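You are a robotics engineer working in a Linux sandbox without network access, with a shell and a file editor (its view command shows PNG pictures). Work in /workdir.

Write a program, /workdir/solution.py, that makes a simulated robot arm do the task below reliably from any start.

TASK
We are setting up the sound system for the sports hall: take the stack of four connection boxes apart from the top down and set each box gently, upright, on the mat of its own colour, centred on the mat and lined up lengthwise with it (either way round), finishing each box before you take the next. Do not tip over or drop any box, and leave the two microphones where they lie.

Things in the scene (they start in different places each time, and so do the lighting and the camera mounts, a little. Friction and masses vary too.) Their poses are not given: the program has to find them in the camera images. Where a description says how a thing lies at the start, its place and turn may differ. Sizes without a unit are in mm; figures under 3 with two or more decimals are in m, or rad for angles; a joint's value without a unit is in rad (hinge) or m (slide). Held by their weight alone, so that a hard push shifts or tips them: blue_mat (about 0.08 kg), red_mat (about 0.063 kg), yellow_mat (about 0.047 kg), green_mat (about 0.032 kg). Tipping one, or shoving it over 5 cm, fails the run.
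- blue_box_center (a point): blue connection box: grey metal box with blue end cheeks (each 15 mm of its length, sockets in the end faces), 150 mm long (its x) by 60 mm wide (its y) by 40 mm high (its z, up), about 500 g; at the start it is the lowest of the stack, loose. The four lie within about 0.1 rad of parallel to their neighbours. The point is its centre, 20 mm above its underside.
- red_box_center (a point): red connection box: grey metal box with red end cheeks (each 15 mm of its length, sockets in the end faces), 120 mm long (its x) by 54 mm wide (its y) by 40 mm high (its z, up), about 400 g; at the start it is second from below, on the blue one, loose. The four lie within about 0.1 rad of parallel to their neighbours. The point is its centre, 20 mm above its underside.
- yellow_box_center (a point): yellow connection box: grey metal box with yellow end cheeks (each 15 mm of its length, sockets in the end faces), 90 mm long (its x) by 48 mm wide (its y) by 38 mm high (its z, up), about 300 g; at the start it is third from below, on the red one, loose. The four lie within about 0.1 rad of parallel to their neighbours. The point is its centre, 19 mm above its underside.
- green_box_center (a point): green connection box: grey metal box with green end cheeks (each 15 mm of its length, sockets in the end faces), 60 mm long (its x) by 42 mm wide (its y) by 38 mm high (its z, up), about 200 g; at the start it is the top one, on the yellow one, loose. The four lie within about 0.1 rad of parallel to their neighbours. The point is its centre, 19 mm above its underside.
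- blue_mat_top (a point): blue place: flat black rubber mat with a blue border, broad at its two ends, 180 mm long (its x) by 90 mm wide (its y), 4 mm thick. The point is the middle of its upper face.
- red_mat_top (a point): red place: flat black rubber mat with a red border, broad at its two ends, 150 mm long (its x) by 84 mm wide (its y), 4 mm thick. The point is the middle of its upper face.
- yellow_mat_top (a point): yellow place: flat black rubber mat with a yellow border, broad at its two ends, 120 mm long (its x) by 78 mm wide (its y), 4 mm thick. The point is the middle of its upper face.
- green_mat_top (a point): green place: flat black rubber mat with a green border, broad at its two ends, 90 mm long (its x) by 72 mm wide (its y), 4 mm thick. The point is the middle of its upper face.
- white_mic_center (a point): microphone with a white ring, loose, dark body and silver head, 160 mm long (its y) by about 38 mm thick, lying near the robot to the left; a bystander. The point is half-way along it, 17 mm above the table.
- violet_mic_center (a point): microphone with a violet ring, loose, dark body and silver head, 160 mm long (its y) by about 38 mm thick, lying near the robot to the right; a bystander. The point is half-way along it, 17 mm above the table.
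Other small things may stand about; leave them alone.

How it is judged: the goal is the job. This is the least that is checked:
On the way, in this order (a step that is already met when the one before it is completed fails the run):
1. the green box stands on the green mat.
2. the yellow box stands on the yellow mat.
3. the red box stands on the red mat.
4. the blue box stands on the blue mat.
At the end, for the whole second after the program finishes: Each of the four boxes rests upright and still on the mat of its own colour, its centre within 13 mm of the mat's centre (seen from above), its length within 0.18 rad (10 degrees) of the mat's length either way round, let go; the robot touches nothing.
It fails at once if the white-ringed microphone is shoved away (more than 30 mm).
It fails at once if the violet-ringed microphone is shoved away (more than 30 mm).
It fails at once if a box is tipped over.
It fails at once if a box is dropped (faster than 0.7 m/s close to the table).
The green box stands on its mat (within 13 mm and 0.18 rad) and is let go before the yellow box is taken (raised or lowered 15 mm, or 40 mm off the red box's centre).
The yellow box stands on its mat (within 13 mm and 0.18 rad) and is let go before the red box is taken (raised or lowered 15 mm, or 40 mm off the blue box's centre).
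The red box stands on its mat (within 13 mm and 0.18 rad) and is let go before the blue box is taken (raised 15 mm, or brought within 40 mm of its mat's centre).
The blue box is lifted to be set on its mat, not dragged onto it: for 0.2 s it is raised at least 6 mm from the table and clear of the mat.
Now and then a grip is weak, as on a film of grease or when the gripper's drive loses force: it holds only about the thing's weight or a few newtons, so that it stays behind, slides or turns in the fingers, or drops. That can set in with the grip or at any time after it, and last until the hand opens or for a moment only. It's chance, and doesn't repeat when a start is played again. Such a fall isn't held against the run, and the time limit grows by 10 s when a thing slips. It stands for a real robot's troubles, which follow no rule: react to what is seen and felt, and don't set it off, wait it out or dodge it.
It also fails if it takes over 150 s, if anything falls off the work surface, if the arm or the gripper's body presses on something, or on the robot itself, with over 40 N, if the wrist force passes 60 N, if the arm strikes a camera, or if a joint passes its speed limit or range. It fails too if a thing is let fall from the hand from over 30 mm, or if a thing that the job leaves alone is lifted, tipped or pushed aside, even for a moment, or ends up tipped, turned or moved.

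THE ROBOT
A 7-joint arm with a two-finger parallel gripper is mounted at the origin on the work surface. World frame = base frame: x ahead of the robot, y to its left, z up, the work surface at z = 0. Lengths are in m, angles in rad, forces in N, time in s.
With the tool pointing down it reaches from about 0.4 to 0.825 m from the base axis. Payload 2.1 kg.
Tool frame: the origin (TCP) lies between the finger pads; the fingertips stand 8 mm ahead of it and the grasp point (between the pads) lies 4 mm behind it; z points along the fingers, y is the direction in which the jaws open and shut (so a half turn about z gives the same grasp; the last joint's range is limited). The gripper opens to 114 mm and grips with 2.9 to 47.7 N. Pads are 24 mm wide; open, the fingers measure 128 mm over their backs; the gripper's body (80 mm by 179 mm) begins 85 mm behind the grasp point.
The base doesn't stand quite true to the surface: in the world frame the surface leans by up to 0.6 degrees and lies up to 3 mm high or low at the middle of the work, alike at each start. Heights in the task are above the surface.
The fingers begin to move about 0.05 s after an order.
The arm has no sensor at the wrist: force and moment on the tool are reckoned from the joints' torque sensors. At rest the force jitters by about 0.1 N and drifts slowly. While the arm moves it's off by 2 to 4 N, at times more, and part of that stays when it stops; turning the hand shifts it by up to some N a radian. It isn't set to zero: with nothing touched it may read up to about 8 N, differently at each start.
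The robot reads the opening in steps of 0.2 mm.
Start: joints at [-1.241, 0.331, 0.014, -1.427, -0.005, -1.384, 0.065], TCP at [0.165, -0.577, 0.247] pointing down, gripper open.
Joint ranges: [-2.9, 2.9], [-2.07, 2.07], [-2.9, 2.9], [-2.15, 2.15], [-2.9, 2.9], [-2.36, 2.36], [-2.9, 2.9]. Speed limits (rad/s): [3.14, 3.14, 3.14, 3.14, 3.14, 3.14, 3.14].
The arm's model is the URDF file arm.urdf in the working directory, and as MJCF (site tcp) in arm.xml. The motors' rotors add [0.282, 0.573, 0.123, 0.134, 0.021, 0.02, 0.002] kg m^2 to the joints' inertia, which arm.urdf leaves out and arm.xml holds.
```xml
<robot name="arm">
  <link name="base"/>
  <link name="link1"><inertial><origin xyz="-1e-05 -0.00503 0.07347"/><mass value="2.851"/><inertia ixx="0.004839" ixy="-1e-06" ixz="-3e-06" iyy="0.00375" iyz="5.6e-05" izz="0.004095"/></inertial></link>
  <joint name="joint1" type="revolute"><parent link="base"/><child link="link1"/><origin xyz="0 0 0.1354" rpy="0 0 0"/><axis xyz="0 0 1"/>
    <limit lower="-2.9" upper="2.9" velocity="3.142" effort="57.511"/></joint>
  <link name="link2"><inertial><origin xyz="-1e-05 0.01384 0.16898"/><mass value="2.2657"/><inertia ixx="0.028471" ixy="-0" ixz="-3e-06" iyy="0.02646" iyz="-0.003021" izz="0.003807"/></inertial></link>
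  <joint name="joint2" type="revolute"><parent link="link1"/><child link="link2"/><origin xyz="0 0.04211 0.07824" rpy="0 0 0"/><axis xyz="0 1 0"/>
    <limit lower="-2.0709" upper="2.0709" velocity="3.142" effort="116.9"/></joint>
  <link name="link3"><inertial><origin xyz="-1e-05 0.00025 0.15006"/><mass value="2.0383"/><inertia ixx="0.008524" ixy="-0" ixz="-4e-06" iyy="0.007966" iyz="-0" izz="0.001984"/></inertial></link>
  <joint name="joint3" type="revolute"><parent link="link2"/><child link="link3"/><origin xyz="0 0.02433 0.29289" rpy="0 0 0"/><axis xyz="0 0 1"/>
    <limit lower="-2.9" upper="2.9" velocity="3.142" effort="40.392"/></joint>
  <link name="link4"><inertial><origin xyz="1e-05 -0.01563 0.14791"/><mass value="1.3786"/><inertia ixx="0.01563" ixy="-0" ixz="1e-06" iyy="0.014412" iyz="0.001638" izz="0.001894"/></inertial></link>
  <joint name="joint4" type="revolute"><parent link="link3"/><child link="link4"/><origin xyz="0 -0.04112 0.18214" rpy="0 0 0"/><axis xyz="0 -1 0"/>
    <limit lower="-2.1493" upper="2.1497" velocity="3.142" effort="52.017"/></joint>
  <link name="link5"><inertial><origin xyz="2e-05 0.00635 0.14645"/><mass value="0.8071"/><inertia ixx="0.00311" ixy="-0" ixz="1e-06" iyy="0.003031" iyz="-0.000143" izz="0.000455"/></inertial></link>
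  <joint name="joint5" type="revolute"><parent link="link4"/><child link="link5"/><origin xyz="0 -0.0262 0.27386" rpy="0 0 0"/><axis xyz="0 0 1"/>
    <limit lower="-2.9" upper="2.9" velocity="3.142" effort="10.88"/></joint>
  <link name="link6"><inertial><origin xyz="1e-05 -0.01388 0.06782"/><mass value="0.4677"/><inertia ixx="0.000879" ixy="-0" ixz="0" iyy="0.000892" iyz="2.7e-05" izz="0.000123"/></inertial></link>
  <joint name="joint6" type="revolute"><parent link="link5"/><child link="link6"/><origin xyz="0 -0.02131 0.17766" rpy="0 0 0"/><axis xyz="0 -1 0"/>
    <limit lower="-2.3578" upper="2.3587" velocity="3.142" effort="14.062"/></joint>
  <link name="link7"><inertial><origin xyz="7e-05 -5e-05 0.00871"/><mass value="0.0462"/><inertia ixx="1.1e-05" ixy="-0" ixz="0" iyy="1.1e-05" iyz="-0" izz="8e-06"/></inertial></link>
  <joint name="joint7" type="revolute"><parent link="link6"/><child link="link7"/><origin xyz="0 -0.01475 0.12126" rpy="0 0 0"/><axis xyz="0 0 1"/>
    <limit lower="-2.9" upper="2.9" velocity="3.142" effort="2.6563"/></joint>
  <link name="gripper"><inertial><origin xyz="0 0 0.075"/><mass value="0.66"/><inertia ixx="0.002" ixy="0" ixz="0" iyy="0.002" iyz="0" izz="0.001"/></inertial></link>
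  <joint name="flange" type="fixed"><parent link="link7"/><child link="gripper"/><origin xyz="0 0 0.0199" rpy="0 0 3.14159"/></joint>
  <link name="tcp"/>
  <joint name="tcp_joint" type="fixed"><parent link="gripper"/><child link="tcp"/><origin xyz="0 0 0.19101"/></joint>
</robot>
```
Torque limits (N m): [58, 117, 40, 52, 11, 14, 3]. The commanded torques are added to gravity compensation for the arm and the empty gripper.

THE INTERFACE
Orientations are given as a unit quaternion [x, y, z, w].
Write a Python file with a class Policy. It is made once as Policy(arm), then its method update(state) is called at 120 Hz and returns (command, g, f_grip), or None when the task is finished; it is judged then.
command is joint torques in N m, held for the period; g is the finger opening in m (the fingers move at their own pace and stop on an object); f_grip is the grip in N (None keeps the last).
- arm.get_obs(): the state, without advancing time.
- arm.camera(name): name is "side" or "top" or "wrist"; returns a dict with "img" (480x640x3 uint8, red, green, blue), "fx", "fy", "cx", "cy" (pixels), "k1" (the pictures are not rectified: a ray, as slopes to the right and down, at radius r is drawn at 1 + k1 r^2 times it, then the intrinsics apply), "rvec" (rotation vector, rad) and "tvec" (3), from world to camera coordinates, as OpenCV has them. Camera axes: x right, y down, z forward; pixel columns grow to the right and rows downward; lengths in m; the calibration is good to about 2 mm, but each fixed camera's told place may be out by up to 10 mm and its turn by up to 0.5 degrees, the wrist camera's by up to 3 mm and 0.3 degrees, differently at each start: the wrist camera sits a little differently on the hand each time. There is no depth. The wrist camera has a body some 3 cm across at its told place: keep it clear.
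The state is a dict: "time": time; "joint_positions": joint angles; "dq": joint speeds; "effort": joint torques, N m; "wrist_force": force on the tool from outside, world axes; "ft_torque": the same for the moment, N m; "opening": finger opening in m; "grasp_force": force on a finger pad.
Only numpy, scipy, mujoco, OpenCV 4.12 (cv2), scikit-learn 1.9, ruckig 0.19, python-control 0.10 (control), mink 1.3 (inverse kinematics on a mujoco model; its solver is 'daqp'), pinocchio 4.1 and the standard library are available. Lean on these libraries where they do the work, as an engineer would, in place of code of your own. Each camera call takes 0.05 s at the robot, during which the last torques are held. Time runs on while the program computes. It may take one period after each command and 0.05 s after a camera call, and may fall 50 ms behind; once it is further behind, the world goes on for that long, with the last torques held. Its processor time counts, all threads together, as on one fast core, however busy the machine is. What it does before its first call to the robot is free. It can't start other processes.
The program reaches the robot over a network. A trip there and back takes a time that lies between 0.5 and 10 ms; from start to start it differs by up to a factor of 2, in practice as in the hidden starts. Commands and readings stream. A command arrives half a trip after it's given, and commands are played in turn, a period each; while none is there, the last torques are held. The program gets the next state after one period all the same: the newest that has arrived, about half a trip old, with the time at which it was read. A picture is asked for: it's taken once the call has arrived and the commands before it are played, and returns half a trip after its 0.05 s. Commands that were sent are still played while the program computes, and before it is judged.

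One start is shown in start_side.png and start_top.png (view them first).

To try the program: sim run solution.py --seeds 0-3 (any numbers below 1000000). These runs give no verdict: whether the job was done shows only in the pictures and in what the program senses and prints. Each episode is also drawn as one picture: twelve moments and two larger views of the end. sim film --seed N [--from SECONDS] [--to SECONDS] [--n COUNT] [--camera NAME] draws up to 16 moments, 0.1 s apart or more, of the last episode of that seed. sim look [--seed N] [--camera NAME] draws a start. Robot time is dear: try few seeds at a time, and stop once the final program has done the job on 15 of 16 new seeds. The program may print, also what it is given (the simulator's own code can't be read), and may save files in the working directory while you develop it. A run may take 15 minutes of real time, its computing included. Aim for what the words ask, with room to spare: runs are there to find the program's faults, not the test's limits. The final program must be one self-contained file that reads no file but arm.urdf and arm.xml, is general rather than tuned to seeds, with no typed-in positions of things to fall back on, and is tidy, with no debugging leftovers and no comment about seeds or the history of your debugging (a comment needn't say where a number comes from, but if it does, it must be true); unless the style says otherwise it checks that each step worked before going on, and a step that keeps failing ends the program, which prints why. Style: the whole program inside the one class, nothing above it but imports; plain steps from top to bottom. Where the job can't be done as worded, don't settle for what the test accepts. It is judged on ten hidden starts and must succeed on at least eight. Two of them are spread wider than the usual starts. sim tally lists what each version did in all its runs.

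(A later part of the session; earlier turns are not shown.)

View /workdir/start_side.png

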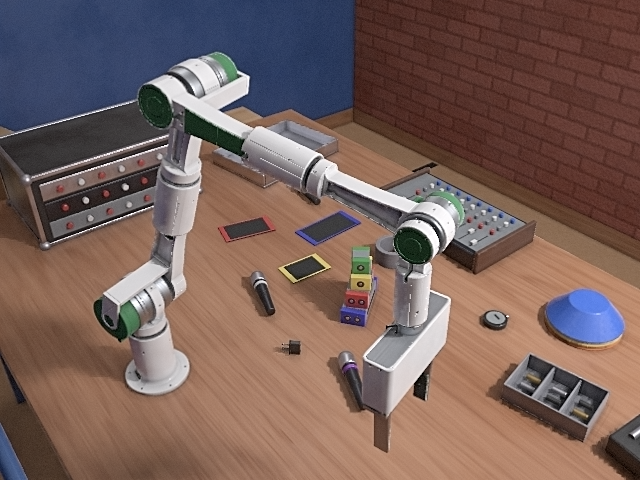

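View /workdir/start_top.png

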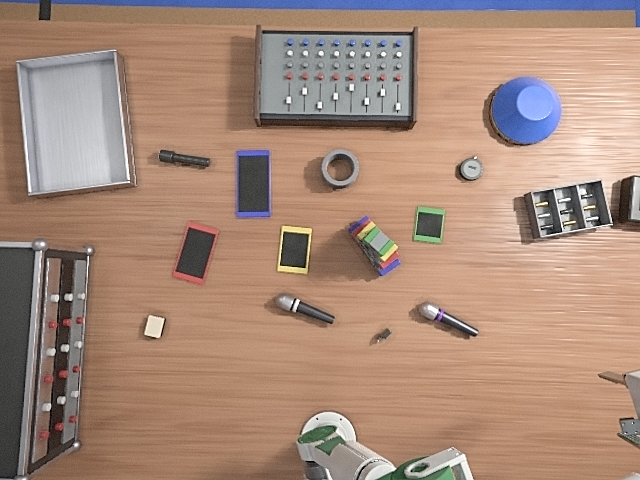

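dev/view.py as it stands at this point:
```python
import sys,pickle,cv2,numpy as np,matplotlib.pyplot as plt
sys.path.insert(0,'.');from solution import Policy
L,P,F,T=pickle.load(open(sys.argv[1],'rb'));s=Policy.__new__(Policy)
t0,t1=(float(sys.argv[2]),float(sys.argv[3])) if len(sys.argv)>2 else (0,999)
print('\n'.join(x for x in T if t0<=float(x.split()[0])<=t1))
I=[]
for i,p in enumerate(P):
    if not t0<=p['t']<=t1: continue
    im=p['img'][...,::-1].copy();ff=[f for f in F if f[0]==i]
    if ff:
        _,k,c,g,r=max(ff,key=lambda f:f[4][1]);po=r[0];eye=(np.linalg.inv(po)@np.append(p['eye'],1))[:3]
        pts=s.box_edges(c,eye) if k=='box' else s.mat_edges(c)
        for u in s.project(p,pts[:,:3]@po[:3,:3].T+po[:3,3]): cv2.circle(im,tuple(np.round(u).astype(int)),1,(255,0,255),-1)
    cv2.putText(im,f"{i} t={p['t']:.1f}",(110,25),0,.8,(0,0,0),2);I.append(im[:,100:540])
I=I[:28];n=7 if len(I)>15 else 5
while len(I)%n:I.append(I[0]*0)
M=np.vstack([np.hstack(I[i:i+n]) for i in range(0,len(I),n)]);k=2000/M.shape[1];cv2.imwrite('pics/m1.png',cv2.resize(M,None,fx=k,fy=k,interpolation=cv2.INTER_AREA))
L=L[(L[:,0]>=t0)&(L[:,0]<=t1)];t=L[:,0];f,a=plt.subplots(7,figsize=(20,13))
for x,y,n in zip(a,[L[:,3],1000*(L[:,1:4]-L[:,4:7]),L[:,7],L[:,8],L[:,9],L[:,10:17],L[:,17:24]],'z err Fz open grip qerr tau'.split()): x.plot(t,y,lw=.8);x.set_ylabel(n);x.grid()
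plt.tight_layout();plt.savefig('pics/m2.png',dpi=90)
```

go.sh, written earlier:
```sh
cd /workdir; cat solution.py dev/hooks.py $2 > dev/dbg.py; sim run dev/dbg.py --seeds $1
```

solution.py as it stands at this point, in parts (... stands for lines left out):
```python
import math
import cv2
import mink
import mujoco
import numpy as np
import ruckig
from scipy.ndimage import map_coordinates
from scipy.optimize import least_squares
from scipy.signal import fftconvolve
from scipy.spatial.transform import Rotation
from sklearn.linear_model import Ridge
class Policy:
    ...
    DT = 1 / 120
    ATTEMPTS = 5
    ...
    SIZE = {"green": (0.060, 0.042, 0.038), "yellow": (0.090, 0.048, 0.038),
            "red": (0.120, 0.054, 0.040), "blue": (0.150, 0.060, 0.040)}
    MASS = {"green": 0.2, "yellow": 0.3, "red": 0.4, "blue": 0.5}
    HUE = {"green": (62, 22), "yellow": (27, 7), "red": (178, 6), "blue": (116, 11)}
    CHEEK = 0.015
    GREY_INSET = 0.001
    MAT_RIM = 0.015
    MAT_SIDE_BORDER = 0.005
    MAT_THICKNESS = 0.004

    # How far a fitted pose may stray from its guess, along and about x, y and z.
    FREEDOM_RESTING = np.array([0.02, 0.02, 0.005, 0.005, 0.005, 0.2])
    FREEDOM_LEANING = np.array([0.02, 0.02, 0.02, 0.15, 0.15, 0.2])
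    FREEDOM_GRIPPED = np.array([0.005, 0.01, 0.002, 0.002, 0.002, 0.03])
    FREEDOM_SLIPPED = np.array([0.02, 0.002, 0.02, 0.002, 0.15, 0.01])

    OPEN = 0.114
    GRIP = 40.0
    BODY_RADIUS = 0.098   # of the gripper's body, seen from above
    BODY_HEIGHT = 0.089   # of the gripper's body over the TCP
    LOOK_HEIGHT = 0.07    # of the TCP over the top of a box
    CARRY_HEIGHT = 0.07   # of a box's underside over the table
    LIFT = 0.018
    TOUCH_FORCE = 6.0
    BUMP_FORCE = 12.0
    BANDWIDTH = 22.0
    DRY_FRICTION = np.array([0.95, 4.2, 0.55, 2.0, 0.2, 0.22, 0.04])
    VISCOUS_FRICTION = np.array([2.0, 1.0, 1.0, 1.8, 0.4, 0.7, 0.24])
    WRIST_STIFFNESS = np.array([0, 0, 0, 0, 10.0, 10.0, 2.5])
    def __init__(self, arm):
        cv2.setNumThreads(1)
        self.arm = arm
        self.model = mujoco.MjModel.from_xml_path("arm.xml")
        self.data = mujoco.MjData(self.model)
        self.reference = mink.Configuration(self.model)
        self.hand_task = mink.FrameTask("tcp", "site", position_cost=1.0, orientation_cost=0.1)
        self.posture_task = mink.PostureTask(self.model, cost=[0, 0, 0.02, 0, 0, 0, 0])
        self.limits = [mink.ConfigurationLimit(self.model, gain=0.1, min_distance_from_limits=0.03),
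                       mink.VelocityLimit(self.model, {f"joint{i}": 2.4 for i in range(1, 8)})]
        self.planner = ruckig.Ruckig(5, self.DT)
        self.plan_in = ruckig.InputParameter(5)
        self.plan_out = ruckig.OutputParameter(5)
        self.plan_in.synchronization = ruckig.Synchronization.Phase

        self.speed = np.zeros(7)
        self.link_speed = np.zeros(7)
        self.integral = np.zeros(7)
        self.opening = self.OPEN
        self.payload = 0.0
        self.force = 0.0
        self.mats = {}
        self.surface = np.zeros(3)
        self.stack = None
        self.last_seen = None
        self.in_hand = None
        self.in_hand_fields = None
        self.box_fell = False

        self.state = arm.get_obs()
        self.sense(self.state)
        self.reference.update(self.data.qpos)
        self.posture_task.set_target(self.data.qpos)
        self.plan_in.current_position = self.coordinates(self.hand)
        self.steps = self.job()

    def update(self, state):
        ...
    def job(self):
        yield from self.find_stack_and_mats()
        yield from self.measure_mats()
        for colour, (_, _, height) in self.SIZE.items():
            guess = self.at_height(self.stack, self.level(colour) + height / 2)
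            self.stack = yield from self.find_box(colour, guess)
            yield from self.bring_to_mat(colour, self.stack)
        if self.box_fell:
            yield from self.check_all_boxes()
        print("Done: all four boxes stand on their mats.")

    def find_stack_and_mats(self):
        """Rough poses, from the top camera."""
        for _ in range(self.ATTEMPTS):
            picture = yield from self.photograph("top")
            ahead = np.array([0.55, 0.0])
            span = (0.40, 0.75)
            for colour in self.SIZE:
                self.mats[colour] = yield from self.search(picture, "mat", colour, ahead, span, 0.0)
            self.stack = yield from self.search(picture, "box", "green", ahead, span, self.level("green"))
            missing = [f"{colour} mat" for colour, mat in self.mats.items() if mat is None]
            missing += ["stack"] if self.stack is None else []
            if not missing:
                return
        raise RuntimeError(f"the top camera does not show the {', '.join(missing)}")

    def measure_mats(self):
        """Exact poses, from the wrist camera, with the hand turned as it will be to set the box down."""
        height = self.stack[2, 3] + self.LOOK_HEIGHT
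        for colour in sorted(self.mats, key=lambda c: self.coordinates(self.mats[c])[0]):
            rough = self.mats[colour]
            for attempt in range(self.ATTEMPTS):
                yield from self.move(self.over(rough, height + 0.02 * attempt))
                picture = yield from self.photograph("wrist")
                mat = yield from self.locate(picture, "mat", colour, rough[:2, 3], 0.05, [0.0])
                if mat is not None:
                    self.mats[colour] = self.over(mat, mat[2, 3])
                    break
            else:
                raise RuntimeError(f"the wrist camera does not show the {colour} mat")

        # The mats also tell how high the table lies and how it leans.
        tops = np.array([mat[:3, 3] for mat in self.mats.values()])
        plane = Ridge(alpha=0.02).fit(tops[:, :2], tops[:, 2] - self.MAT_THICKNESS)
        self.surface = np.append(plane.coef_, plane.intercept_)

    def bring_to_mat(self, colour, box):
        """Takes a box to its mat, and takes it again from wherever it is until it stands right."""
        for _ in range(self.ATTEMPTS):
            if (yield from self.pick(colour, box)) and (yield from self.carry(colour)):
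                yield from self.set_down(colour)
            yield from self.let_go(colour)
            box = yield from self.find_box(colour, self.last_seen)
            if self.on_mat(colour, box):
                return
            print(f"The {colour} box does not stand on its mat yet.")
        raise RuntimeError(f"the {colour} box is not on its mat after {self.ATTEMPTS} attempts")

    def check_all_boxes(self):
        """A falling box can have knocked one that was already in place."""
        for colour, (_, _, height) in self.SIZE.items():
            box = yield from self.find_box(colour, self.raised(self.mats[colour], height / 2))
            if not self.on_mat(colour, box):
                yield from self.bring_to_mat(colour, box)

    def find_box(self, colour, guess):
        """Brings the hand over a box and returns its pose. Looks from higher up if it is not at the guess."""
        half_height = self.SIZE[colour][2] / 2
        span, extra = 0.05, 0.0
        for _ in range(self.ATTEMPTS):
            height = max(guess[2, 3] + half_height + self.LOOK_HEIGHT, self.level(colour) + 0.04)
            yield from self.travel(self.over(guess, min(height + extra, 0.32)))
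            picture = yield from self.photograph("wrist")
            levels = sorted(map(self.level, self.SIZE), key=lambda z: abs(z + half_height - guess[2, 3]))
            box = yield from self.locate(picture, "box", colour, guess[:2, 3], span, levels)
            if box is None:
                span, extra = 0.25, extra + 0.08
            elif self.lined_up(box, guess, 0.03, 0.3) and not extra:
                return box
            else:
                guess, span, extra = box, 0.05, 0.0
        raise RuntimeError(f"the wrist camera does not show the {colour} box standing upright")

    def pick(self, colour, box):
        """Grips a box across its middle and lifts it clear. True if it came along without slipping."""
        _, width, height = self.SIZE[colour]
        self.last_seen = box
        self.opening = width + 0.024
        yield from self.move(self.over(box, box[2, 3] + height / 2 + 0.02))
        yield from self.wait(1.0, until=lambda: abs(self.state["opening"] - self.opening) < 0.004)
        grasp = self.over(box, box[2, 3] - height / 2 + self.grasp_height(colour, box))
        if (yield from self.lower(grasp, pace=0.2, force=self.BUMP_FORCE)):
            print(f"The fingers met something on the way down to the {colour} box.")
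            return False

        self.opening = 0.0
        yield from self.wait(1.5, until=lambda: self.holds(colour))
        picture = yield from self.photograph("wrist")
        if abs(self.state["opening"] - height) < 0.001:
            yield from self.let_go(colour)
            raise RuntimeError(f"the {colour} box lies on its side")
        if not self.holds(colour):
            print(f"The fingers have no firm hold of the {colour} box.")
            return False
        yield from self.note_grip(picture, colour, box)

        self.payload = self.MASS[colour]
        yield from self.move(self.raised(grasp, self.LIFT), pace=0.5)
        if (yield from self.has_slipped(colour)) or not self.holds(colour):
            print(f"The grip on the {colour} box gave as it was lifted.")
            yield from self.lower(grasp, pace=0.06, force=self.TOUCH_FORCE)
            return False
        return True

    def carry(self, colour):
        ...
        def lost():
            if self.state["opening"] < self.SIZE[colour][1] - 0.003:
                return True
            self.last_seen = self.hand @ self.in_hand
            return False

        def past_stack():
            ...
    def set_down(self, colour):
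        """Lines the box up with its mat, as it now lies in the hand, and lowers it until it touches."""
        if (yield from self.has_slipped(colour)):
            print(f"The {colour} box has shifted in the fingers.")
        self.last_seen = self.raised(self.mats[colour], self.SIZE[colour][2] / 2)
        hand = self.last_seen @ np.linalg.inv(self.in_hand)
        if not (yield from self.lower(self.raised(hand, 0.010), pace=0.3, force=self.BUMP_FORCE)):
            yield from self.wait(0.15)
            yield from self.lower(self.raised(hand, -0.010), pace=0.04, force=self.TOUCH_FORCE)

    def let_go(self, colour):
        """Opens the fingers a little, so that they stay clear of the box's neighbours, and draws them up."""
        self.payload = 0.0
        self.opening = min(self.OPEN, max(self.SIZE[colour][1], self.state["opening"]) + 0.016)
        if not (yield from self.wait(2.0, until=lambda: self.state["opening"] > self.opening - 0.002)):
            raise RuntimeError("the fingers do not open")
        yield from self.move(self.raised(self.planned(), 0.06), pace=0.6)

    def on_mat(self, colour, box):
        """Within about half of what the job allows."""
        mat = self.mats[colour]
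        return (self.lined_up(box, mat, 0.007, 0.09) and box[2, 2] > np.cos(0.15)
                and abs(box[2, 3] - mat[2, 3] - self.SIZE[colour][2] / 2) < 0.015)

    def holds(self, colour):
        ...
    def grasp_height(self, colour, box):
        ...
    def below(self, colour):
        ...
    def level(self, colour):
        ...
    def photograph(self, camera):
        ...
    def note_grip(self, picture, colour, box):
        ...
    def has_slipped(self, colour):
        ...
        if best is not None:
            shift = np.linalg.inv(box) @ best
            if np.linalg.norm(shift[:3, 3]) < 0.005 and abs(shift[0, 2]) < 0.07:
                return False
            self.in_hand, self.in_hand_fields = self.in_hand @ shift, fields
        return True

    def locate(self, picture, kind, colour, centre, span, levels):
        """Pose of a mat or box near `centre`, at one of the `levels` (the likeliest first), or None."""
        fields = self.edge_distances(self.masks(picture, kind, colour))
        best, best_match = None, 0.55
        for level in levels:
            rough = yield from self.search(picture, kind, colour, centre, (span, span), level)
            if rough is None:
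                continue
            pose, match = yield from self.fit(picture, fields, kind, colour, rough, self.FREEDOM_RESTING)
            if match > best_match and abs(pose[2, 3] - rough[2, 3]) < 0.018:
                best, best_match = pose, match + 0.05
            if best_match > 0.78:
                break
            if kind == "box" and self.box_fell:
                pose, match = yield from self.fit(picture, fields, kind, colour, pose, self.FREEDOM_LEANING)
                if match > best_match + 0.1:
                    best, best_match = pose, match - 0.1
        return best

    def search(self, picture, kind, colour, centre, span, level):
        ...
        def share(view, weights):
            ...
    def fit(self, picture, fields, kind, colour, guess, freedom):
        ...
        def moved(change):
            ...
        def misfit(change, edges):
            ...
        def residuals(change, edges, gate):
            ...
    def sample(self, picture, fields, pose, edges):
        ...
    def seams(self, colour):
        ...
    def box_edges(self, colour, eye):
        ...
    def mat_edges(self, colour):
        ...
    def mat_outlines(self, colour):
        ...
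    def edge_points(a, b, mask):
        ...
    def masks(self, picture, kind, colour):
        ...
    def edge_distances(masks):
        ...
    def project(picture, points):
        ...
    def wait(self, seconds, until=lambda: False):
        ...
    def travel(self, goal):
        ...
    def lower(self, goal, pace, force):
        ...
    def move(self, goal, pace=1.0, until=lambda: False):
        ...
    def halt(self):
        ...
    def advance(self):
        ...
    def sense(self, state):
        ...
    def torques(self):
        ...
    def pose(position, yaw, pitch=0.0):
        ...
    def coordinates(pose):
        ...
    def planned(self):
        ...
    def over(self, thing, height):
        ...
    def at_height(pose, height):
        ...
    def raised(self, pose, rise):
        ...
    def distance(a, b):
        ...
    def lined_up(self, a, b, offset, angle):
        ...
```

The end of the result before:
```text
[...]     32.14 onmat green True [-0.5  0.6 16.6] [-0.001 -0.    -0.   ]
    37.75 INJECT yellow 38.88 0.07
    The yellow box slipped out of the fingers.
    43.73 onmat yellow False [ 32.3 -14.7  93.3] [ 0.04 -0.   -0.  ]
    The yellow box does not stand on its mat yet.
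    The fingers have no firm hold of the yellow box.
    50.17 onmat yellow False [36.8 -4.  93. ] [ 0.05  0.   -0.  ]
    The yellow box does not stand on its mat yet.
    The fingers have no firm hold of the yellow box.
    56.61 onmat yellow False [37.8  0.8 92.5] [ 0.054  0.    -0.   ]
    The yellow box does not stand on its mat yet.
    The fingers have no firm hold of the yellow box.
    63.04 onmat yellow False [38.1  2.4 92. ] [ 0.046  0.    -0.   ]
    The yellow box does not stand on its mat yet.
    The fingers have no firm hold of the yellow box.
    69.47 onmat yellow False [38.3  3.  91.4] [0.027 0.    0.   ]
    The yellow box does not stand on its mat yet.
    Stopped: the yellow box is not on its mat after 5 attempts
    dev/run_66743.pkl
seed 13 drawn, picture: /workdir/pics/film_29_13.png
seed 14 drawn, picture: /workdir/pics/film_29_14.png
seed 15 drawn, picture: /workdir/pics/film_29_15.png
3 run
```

```bash
cd /workdir; python3 dev/view.py dev/run_5835.pkl 37 76 | head -24; cp pics/m1.png pics/a.png;  python3 dev/view.py dev/run_1056.pkl 14 27; cp pics/m1.png pics/b.png; python3 dev/view.py dev/run_66743.pkl 38 51; python3 -c "
import cv2,numpy as np;cv2.imwrite('pics/m1.png',np.vstack([cv2.imread(f'pics/{n}.png') for n in ('a','b','m1')]))"; for n in 5835 1056 66743; do cp dev/run_$n.pkl dev/inj_$n.pkl; done
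```

View /workdir/pics/m1.png

```text
37.13 slipped False [-0.8 -1.5 -1.4] [ 0.002  0.001 -0.   ] 0.047897 39.946643114089966
37.13 INJECT yellow 38.08 0.4
44.57  fit 19 box yellow [598.4 241.8 100.7] [0.175 0.    0.   ] -> [602.9 234.4 105.7] [0.14 0.   0.  ] 0.75
46.22  fit 20 box yellow [602.9 258.4 100.5] [0. 0. 0.] -> [601.7 259.1  98.6] [0.096 0.    0.   ] 0.57
46.23  fit 20 box yellow [601.7 259.1  98.6] [0.096 0.    0.   ] -> [600.9 260.6  93.9] [ 0.06  -0.026  0.032] 0.58
47.13 onmat yellow False [ 34.5 -11.6  92.7] [-0.06  0.    0.  ]
48.61 lower False err [-0.2  1.   0.5] dF -0.3
52.62  fit 22 box yellow [601.7 265.1 100.5] [0. 0. 0.] -> [602.4 264.8  98.3] [ 0.134 -0.     0.   ] 0.54
52.63  fit 22 box yellow [602.4 264.8  98.3] [ 0.134 -0.     0.   ] -> [606.5 268.3 103.3] [ 0.097 -0.14   0.044] 0.66
53.53 onmat yellow False [40.7 -3.3 97.5] [-0.059 -0.14   0.044]
54.96 lower False err [-0.   0.6  0.6] dF 0.7
58.97  fit 24 box yellow [603.5 268.3 100.5] [0. 0. 0.] -> [603.3 268.4  98.2] [ 0.121 -0.     0.   ] 0.58
58.98  fit 24 box yellow [603.3 268.4  98.2] [ 0.121 -0.     0.   ] -> [607.3 272.  103.6] [ 0.096 -0.131  0.049] 0.65
59.60  fit 24 box yellow [591.5 262.3  60.5] [0.175 0.    0.   ] -> [586.2 265.4  59. ] [ 0.139 -0.    -0.   ] 0.64
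59.62  fit 24 box yellow [586.2 265.4  59. ] [ 0.139 -0.    -0.   ] -> [600.3 270.1  87.1] [ 0.073 -0.     0.087] 0.57
59.92 onmat yellow False [20.2 -3.  53.1] [-0.017 -0.    -0.   ]
61.52 lower False err [0.1 0.2 0.5] dF -0.1
67.65  fit 27 box yellow [662.2  73.4  60.4] [1.309 0.    0.   ] -> [663.2  62.1  47.7] [ 1.319 -0.003  0.   ] 0.77
70.00  fit 28 box yellow [672.2  62.1  61.1] [1.571 0.    0.   ] -> [676.3  61.9  56.8] [ 1.354 -0.    -0.   ] 0.39
70.02  fit 28 box yellow [676.3  61.9  56.8] [ 1.354 -0.    -0.   ] -> [666.   53.4  33.4] [ 1.316 -0.037 -0.003] 0.72
70.33  fit 28 box yellow [672.2  47.1  21.1] [1.309 0.    0.   ] -> [671.5  48.9  26.6] [1.275 0.001 0.   ] 0.69
70.35  fit 28 box yellow [671.5  48.9  26.6] [1.275 0.001 0.   ] -> [665.7  49.6  25.7] [1.306 0.038 0.011] 0.73
70.95 onmat yellow False [  70.9 -230.1   20.8] [1.119 0.001 0.   ]
72.18 lower True err [-0.2  0.2 28.5] dF 28.5
14.05 slipped False [ 0.1 -0.4 -0.4] [ 0.005 -0.     0.   ] 0.041778 39.948095083236694
14.05 INJECT green 15.28 0.07
19.38  fit 8 box green [551.6 216.3  98.6] [0. 0. 0.] -> [546.9 215.4  99.6] [-0.095  0.     0.   ] 0.61
19.39  fit 8 box green [546.9 215.4  99.6] [-0.095  0.     0.   ] -> [555.  216.5 117.9] [-0.086  0.113  0.041] 0.88
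19.71  fit 8 box green [563.6 216.3 136.6] [0. 0. 0.] -> [563.2 218.5 132.6] [-0.029 -0.    -0.   ] 0.8
20.84  fit 9 box green [557.2 233.5 136.3] [0. 0. 0.] -> [560.1 231.8 137.6] [-0.032  0.    -0.   ] 0.79
20.84 onmat green False [ 58.7  -9.4 134.1] [-0.035  0.    -0.   ]
22.27 lower False err [ 0.3 -0.2  0.5] dF -0.1
26.25  fit 11 box green [557.1 237.8 136.2] [0. 0. 0.] -> [558.6 236.2 138.8] [-0.035  0.     0.   ] 0.73
26.25 onmat green False [ 57.2  -5.  135.3] [-0.038  0.     0.   ]
42.75  fit 17 box yellow [583.3 110.9 101.3] [0.262 0.    0.   ] -> [583.3 109.  100.6] [ 0.21 -0.   -0.  ] 0.71
42.77  fit 17 box yellow [583.3 109.  100.6] [ 0.21 -0.   -0.  ] -> [588.  109.1 105.8] [ 0.236 -0.161 -0.029] 0.74
43.38  fit 17 box yellow [571.3 119.9  61.3] [0.175 0.    0.   ] -> [578.4 113.1  76.9] [0.213 0.001 0.   ] 0.44
43.40  fit 17 box yellow [578.4 113.1  76.9] [0.213 0.001 0.   ] -> [582.4 110.8  91.6] [ 0.208 -0.034  0.008] 0.65
43.72  fit 17 box yellow [568.3 128.9  21.3] [0.175 0.    0.   ] -> [569. 124.  26.] [ 0.111  0.    -0.   ] 0.4
43.73  fit 17 box yellow [569. 124.  26.] [ 0.111  0.    -0.   ] -> [569.9 120.1  35.6] [ 0.213  0.075 -0.015] 0.72
43.73 onmat yellow False [ 32.3 -14.7  93.3] [ 0.04 -0.   -0.  ]
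45.18 lower False err [0.1 0.4 0.5] dF -0.3
49.18  fit 19 box yellow [586.3 121.  101.4] [0.262 0.    0.   ] -> [585.9 120.3 100.3] [ 0.22  0.   -0.  ] 0.63
49.20  fit 19 box yellow [585.9 120.3 100.3] [ 0.22  0.   -0.  ] -> [587.  120.9  95.8] [ 0.214 -0.08  -0.002] 0.65
49.82  fit 19 box yellow [574.3 112.   61.4] [0.175 0.    0.   ] -> [581.9 121.1  82.4] [0.208 0.002 0.   ] 0.63
49.83  fit 19 box yellow [581.9 121.1  82.4] [0.208 0.002 0.   ] -> [585.1 121.   91.4] [ 0.215 -0.04  -0.001] 0.65
50.15  fit 19 box yellow [571.3 121.   21.4] [0.175 0.    0.   ] -> [569.9 126.6  22.4] [0.202 0.    0.   ] 0.39
50.17  fit 19 box yellow [569.9 126.6  22.4] [0.202 0.    0.   ] -> [590.1 122.9  83.7] [ 0.202 -0.274  0.017] 0.69
50.17 onmat yellow False [36.8 -4.  93. ] [ 0.05  0.   -0.  ]
```

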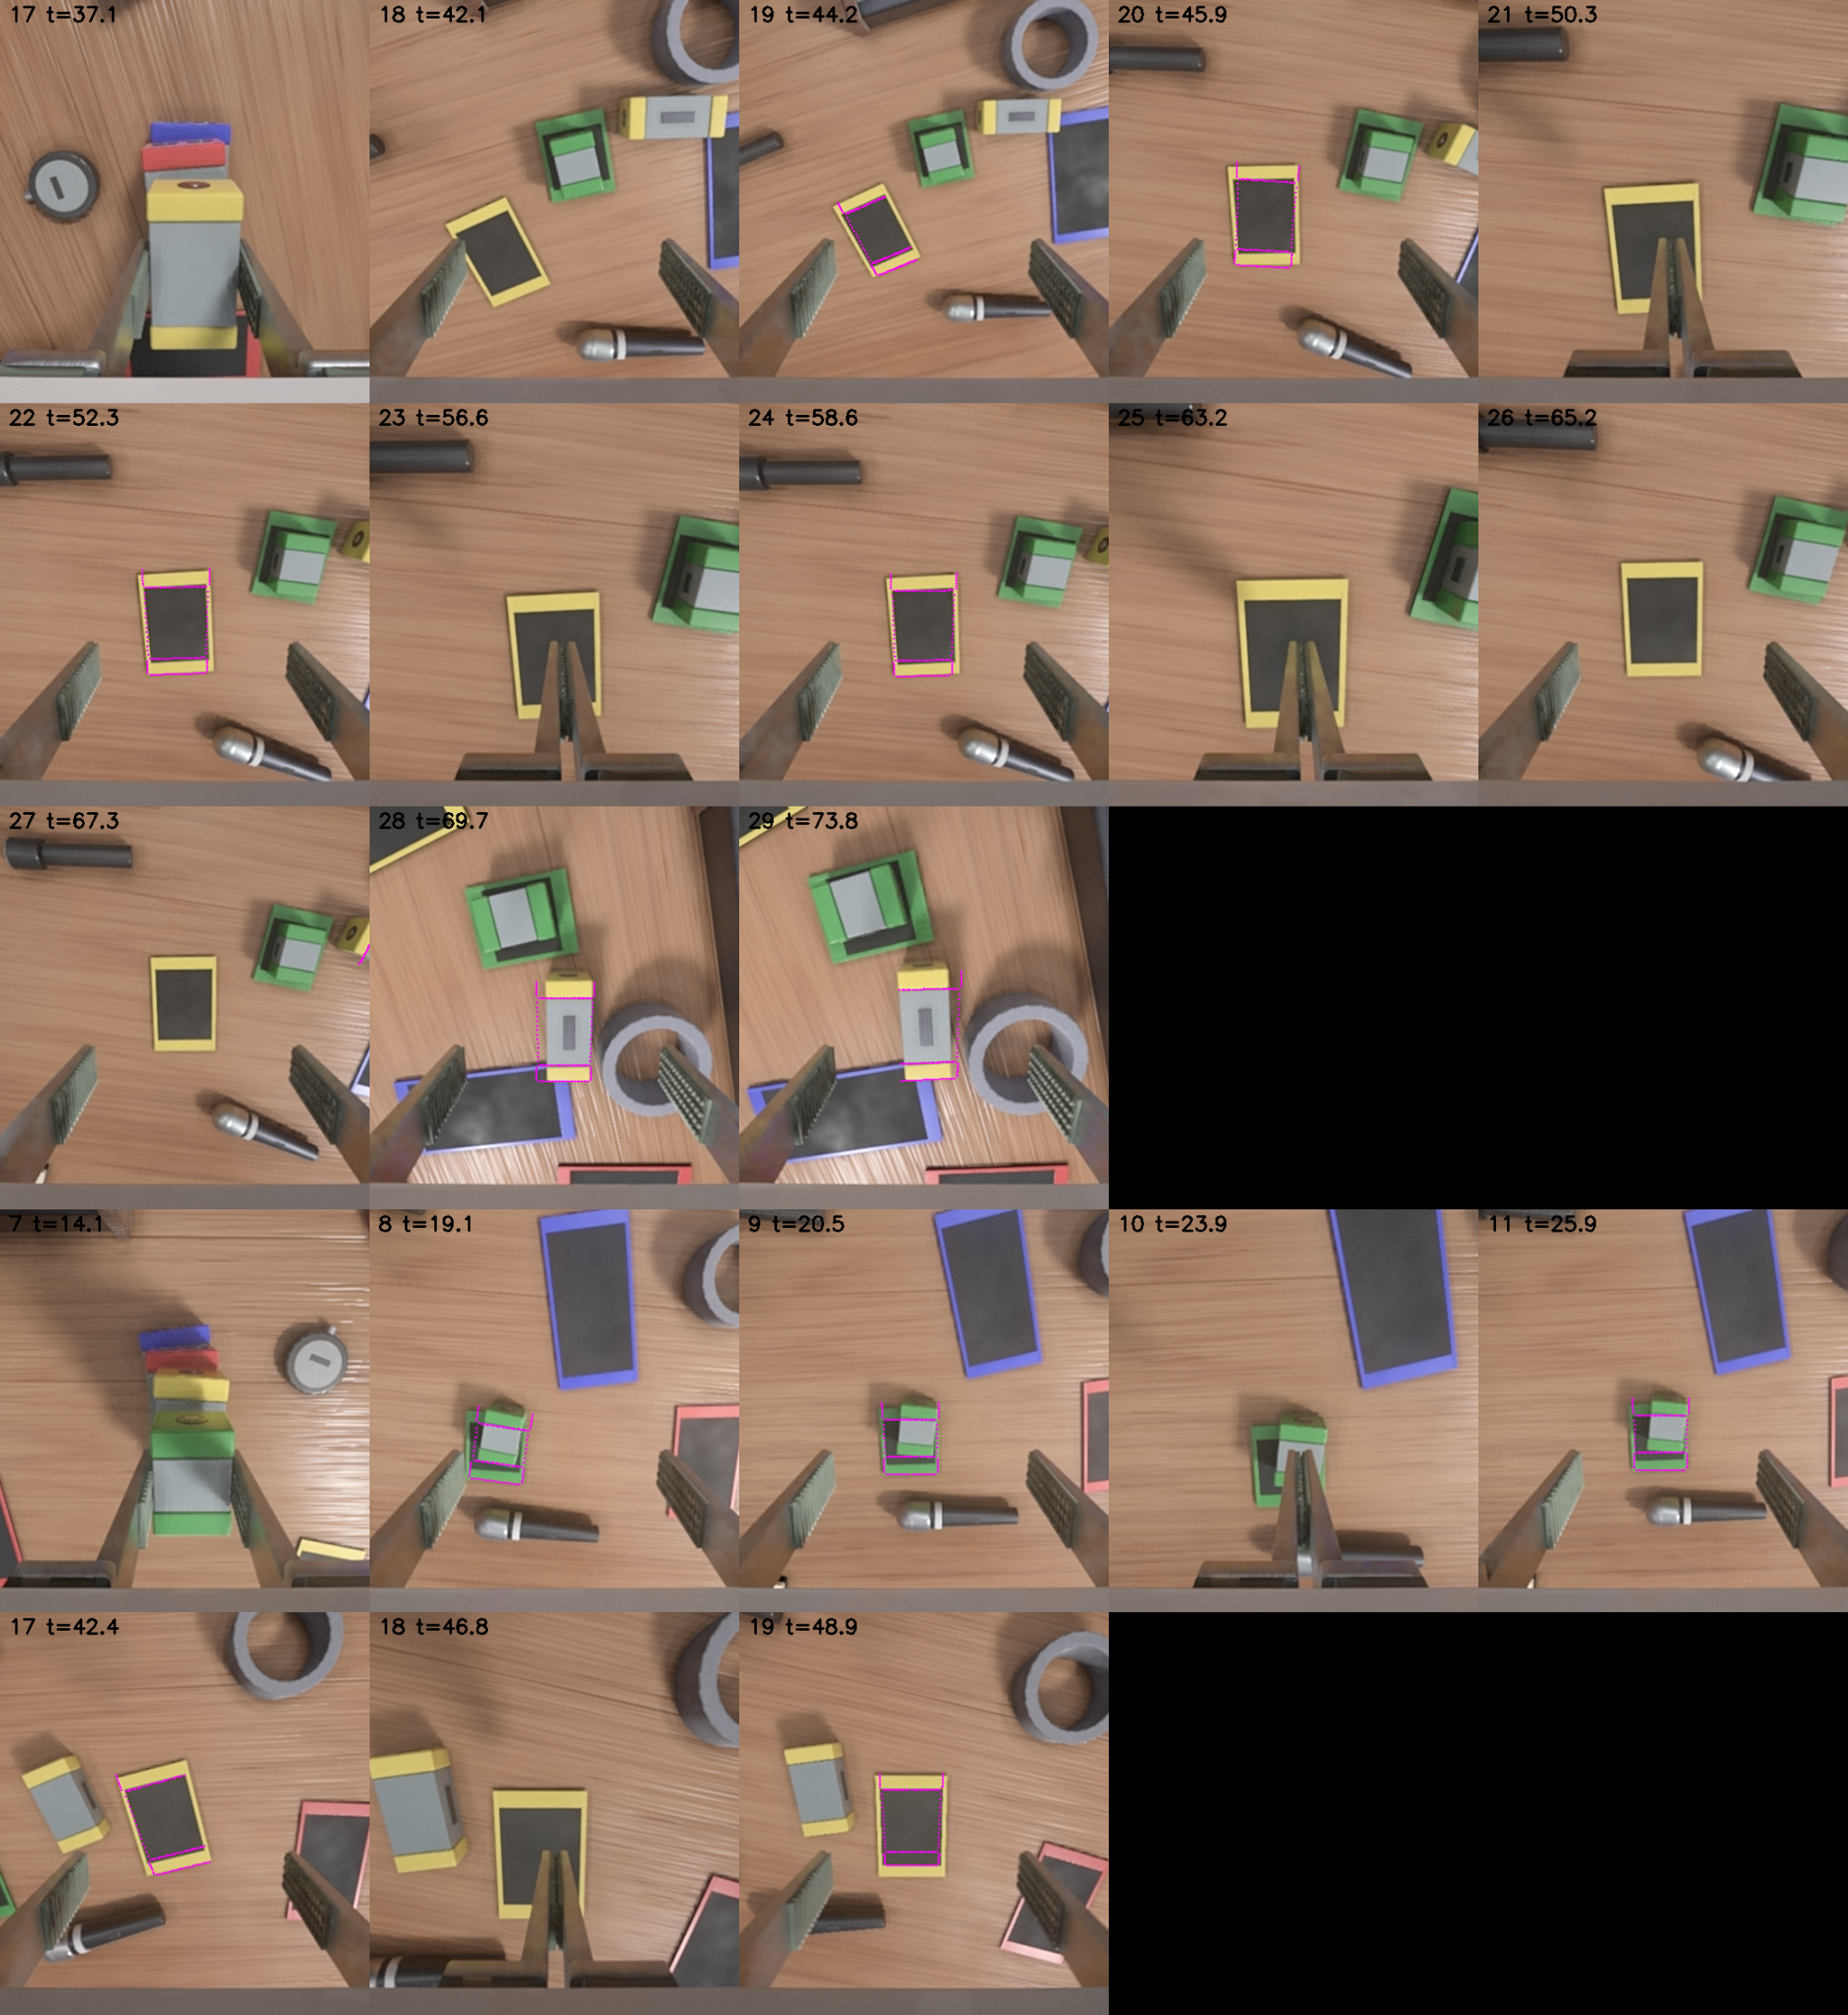

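```bash
cd /workdir; cat dev/edh.py - > dev/ed7.py <<'E'
B("    def bring_to_mat","    def check_all",'''    def bring_to_mat(self, colour, box):
        """Takes a box to its mat, and takes it again from wherever it is until it stands right."""
        for _ in range(self.ATTEMPTS):
            guess, span = box, self.NEAR
            if (yield from self.pick(colour, box)):
                if (yield from self.carry(colour)):
                    yield from self.set_down(colour)
                    guess = self.destination(colour)
                else:
                    guess, span = self.at_height(self.last_held, self.SIZE[colour][2] / 2), self.FAR
            yield from self.let_go(colour)
            box = yield from self.find_box(colour, guess, span)
            if self.on_mat(colour, box):
                print(f"The {colour} box stands on its mat, "
                      f"{1000 * self.distance(box, self.mats[colour]):.1f} mm off centre.")
                return
        raise RuntimeError(f"the {colour} box is not on its mat after {self.ATTEMPTS} attempts")

''')
R('''        for colour, (_, _, height) in self.SIZE.items():
            box = yield from self.find_box(colour, self.raised(self.mats[colour], height / 2))
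''','''        for colour in self.SIZE:
            box = yield from self.find_box(colour, self.destination(colour), self.NEAR)
''')
R("self.find_box(colour, guess)\n","self.find_box(colour, guess, self.NEAR)\n")
R('rough[:2, 3], 0.05, [0.0])','[(rough, self.NEAR, 0.0)])')
B("    def find_box","    def pick",'''    def find_box(self, colour, guess, span):
        """Brings the hand over a box and returns its pose. Looks from higher up if it is not at the guess."""
        half_height = self.SIZE[colour][2] / 2
        one_box_high = self.level("red")
        extra = 0.0
        for _ in range(self.ATTEMPTS):
            height = max(guess[2, 3] + half_height, self.level(colour)) + self.LOOK_HEIGHT
            yield from self.travel(self.over(guess, min(height + extra, 0.32)))
            picture = yield from self.photograph("wrist")

            # Only on the stack can it lie more than one box high.
            levels = sorted(map(self.level, self.SIZE), key=lambda z: abs(z + half_height - guess[2, 3]))
            places = [(guess, span, z) if z <= one_box_high else (self.stack, self.NEAR, z)
                      for z in levels if z <= max(self.level(colour), one_box_high if extra else 0.0)]
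            box = yield from self.locate(picture, "box", colour, places)
            if box is None:
                span, extra = self.FAR, extra + 0.08
            elif self.lined_up(box, guess, 0.03, 0.3):
                return box
            else:
                guess, span, extra = box, self.NEAR, min(extra, 0.02)
        raise RuntimeError(f"the wrist camera does not show the {colour} box standing upright")

''')
R("        self.last_seen = box\n","")
R("self.last_seen = None","self.last_held = None")
R("            self.last_seen = self.hand @ self.in_hand\n","            self.last_held = self.hand\n")
R('''        self.last_seen = self.raised(self.mats[colour], self.SIZE[colour][2] / 2)
        hand = self.last_seen @''','''        hand = self.destination(colour) @''')
B("    def on_mat","    def holds",'''    def destination(self, colour):
        return self.raised(self.mats[colour], self.SIZE[colour][2] / 2)

    def on_mat(self, colour, box):
        """Flat on its mat, within about half of the offset and turn that the job allows."""
        goal = self.destination(colour)
        return (self.lined_up(box, goal, 0.007, 0.09)
                and box[2, 2] > np.cos(0.15) and abs(box[2, 3] - goal[2, 3]) < 0.015)

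''')
R("pace=0.2, force","pace=0.13, force")
R("def locate(self, picture, kind, colour, centre, span, levels):","def locate(self, picture, kind, colour, places):")
R('"""Pose of a mat or box near `centre`, at one of the `levels` (the likeliest first), or None."""','"""Pose of a mat or box, or None. `places` lists (pose near it, span, level), the likeliest first."""')
R('''        for level in levels:
            rough = yield from self.search(picture, kind, colour, centre,''','''        for near, span, level in places:
            rough = yield from self.search(picture, kind, colour, near[:2, 3],''')
R("if match > best_match + 0.1:","if match > best_match + 0.1 and abs(pose[2, 3] - rough[2, 3]) < 0.03:")
R('''    # How far a fitted''','''    # How far from a guess a thing is searched for.
    NEAR = 0.05
    FAR = 0.25

    # How far a fitted''')
open('solution.py','w').write(s)
E
python3 dev/ed7.py; grep -n last_seen solution.py; sed -i 's/\[.4,.4,.07\]/[.4,.4,.035]/' dev/inject.py; sh dev/go.sh 14 dev/inject.py | tee /tmp/o; grep -q Traceback /tmp/o || sh dev/go.sh 15-17 dev/inject.py
```

```text
seed 14: ran (81.93 s, 0.23 s of it while the program computed)
  peaks (forces smoothed over 0.04 s; joint_speed as a share of its limit): {'wrist_N': 52.6, 'joint_speed': 0.63}
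  printed:
    14.60 INJECT green 15.83 0.035
    17.68 slipped True [  2.8  -0.7 -19.2] [ 0.001 -0.016 -0.   ] 0.041567 39.99343514442444
    The green box has shifted in the fingers.
    21.38 onmat green True [-1.4  0.1 19.1] [-0.001  0.    -0.   ]
    The green box stands on its mat, 1.4 mm off centre.
    26.52 INJECT yellow 27.69 0.4
    The yellow box slipped out of the fingers.
    33.04 onmat yellow False [12.4 71.8 13.7] [ 1.218  0.001 -0.   ]
    43.27 onmat yellow True [ 2.9  0.8 18.8] [ 3.127 -0.     0.   ]
    The yellow box stands on its mat, 3.0 mm off centre.
    47.75 INJECT red 49.29 0.4
    50.68 slipped True [-0.  -0.3 -0.6] [-0.002 -0.001 -0.   ] 0.000422 1.352968416744993
    The red box has shifted in the fingers.
    57.24 onmat red False [-40.9 -51.5  29.6] [0.016 0.012 0.082]
    The fingers have no firm hold of the red box.
    63.12 onmat red False [-40.9 -50.9  29.8] [0.003 0.022 0.118]
    The fingers have no firm hold of the red box.
    68.94 onmat red False [-40.8 -51.2  30. ] [0.014 0.012 0.094]
    The fingers have no firm hold of the red box.
    74.75 onmat red False [-43.2 -57.3  24.3] [ 0.119  0.001 -0.   ]
    The fingers have no firm hold of the red box.
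    80.62 onmat red False [-41.5 -57.4  27.4] [ 0.112  0.001 -0.   ]
    Stopped: the red box is not on its mat after 5 attempts
    dev/run_1056.pkl
seed 14 drawn, picture: /workdir/pics/film_30_14.png
1 run
seed 15: ran (96.67 s, 0.17 s of it while the program computed)
  peaks (forces smoothed over 0.04 s; joint_speed as a share of its limit): {'wrist_N': 7.66, 'joint_speed': 0.58}
  printed:
    15.07 INJECT green 15.7 0.035
    18.47 slipped True [  1.3   3.  -20.4] [ 0.002 -0.023  0.   ] 0.041145 39.99227295857054
    The green box has shifted in the fingers.
    22.38 onmat green True [-2.2  0.1 17.6] [ 0.001 -0.    -0.   ]
    The green box stands on its mat, 2.2 mm off centre.
    27.77 INJECT yellow 28.9 0.035
    The yellow box slipped out of the fingers.
    34.75 onmat yellow False [30.3 87.7 13.2] [-0.149 -0.001 -0.   ]
    43.82 onmat yellow True [-0.6  0.1 15.6] [ 0.003 -0.    -0.   ]
    The yellow box stands on its mat, 0.6 mm off centre.
    48.96 INJECT red 50.35 0.4
    The red box slipped out of the fingers.
    55.13 onmat red False [ 3.4 73.2 13.7] [2.543 0.002 0.   ]
    64.45 onmat red True [ 1.4 -0.3 17.7] [-3.131  0.     0.   ]
    The red box stands on its mat, 1.4 mm off centre.
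    69.62 INJECT blue 70.28 0.4
    The blue box slipped out of the fingers.
    75.67 onmat blue False [116.4  32.   19.1] [1.559 0.001 0.001]
    85.08 onmat blue True [-1.  -1.4 19.4] [-3.128  0.001  0.   ]
    The blue box stands on its mat, 1.7 mm off centre.
    88.48 onmat green True [-2.1  0.2 16.1] [-0.001 -0.    -0.   ]
    90.79 onmat yellow True [-0.8  0.1 15. ] [-0.001 -0.    -0.   ]
    93.16 onmat red True [ 1.2 -0.1 17.7] [-3.13  0.    0.  ]
    95.38 onmat blue True [-0.9 -1.3 19.5] [-3.127  0.001  0.   ]
    Done: all four boxes stand on their mats.
    dev/run_66743.pkl
seed 16: ran (106.09 s, 0.33 s of it while the program computed)
  peaks (forces smoothed over 0.04 s; joint_speed as a share of its limit): {'wrist_N': 6.01, 'joint_speed': 0.58}
  printed:
    15.70 INJECT green 17.29 0.4
    The green box slipped out of the fingers.
    22.14 onmat green False [  27.  -210.8   14.9] [-0.27 -0.   -0.  ]
    31.63 onmat green True [ 0.3  0.4 22.2] [-0.007  0.    -0.   ]
    The green box stands on its mat, 0.5 mm off centre.
    37.17 INJECT yellow 38.33 0.4
    The yellow box slipped out of the fingers.
    44.75 onmat yellow False [ 133.2 -343.7   15.8] [2.235 0.    0.   ]
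    54.57 onmat yellow True [ 0.1 -0.2 17.3] [-0.    -0.001 -0.   ]
    The yellow box stands on its mat, 0.2 mm off centre.
    60.66 INJECT red 61.83 0.4
    The red box slipped out of the fingers.
    66.02 onmat red False [33.5 41.4 16.5] [2.641 0.001 0.001]
    74.76 onmat red True [ 0.8 -2.2 19.5] [ 0.01  -0.001 -0.   ]
    The red box stands on its mat, 2.3 mm off centre.
    79.96 INJECT blue 81.27 0.035
    The blue box slipped out of the fingers.
    84.91 onmat blue False [52.6 72.4 17.2] [2.365 0.001 0.   ]
    93.86 onmat blue True [ 1.7  0.3 21. ] [-3.126  0.001  0.   ]
    The blue box stands on its mat, 1.7 mm off centre.
    97.29 onmat green True [ 0.6  0.4 23.6] [-0.008  0.001 -0.   ]
    99.19 onmat yellow True [-0.5 -0.1 16. ] [-0.001 -0.001 -0.   ]
    101.85 onmat red True [ 0.9 -2.2 19.6] [ 0.01 -0.   -0.  ]
    104.58 onmat blue True [ 1.6  0.3 20.9] [-3.127  0.001  0.   ]
    Done: all four boxes stand on their mats.
    dev/run_89752.pkl
seed 17: ran (103.42 s, 0.32 s of it while the program computed)
  peaks (forces smoothed over 0.04 s; joint_speed as a share of its limit): {'wrist_N': 23.92, 'joint_speed': 0.37}
  printed:
    13.68 INJECT green 14.31 0.4
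    The green box slipped out of the fingers.
    19.67 onmat green False [-83.6 369.9  12.3] [ 0.192 -0.    -0.   ]
    29.52 onmat green True [ 0.4 -0.6 18.4] [ 3.14 -0.    0.  ]
    The green box stands on its mat, 0.7 mm off centre.
    34.74 INJECT yellow 36.26 0.4
    37.12 slipped True [ -7.5   1.2 -25.2] [-0.005 -0.032  0.   ] 0.005908 35.26331830390518
    The yellow box has shifted in the fingers.
    41.39 onmat yellow False [ -4.9 -14.   15.2] [ 3.011  0.    -0.   ]
    49.13 onmat yellow True [ 0.1  0.  15.9] [ 0.001 -0.    -0.   ]
    The yellow box stands on its mat, 0.1 mm off centre.
    54.04 slipped True [  0.3   0.3 -16. ] [-0.002 -0.028 -0.   ] 0.053805 20.065353512763977
    The grip on the red box gave as it was lifted.
    57.02 onmat red False [-85.6 367.   51.1] [ 0.035 -0.002 -0.   ]
    59.84 INJECT red 61.24 0.4
    The red box slipped out of the fingers.
    65.70 onmat red False [  5.1 -97.8  14.4] [-0.041 -0.002 -0.   ]
    74.36 onmat red True [-0.1 -0.2 17.4] [ 0.003 -0.001 -0.   ]
    The red box stands on its mat, 0.3 mm off centre.
    79.26 INJECT blue 80.24 0.035
    The blue box slipped out of the fingers.
    82.93 onmat blue False [-44.2 802.3   9.8] [3.091 0.001 0.   ]
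    93.42 onmat blue True [ 0.2  0.3 18.8] [3.14  0.002 0.   ]
    The blue box stands on its mat, 0.3 mm off centre.
    95.64 onmat green True [ 0.1 -0.5 17.1] [ 3.137 -0.    -0.   ]
    97.75 onmat yellow True [-0.2 -0.  15.2] [-0.005 -0.    -0.   ]
    99.63 onmat red True [-0.4 -0.3 17. ] [ 0.004 -0.001 -0.   ]
    102.12 onmat blue True [ 0.2  0.3 18.8] [ 3.14   0.002 -0.   ]
    Done: all four boxes stand on their mats.
    dev/run_46106.pkl
seed 15 drawn, picture: /workdir/pics/film_33_15.png
seed 16 drawn, picture: /workdir/pics/film_33_16.png
seed 17 drawn, picture: /workdir/pics/film_33_17.png
3 run
```

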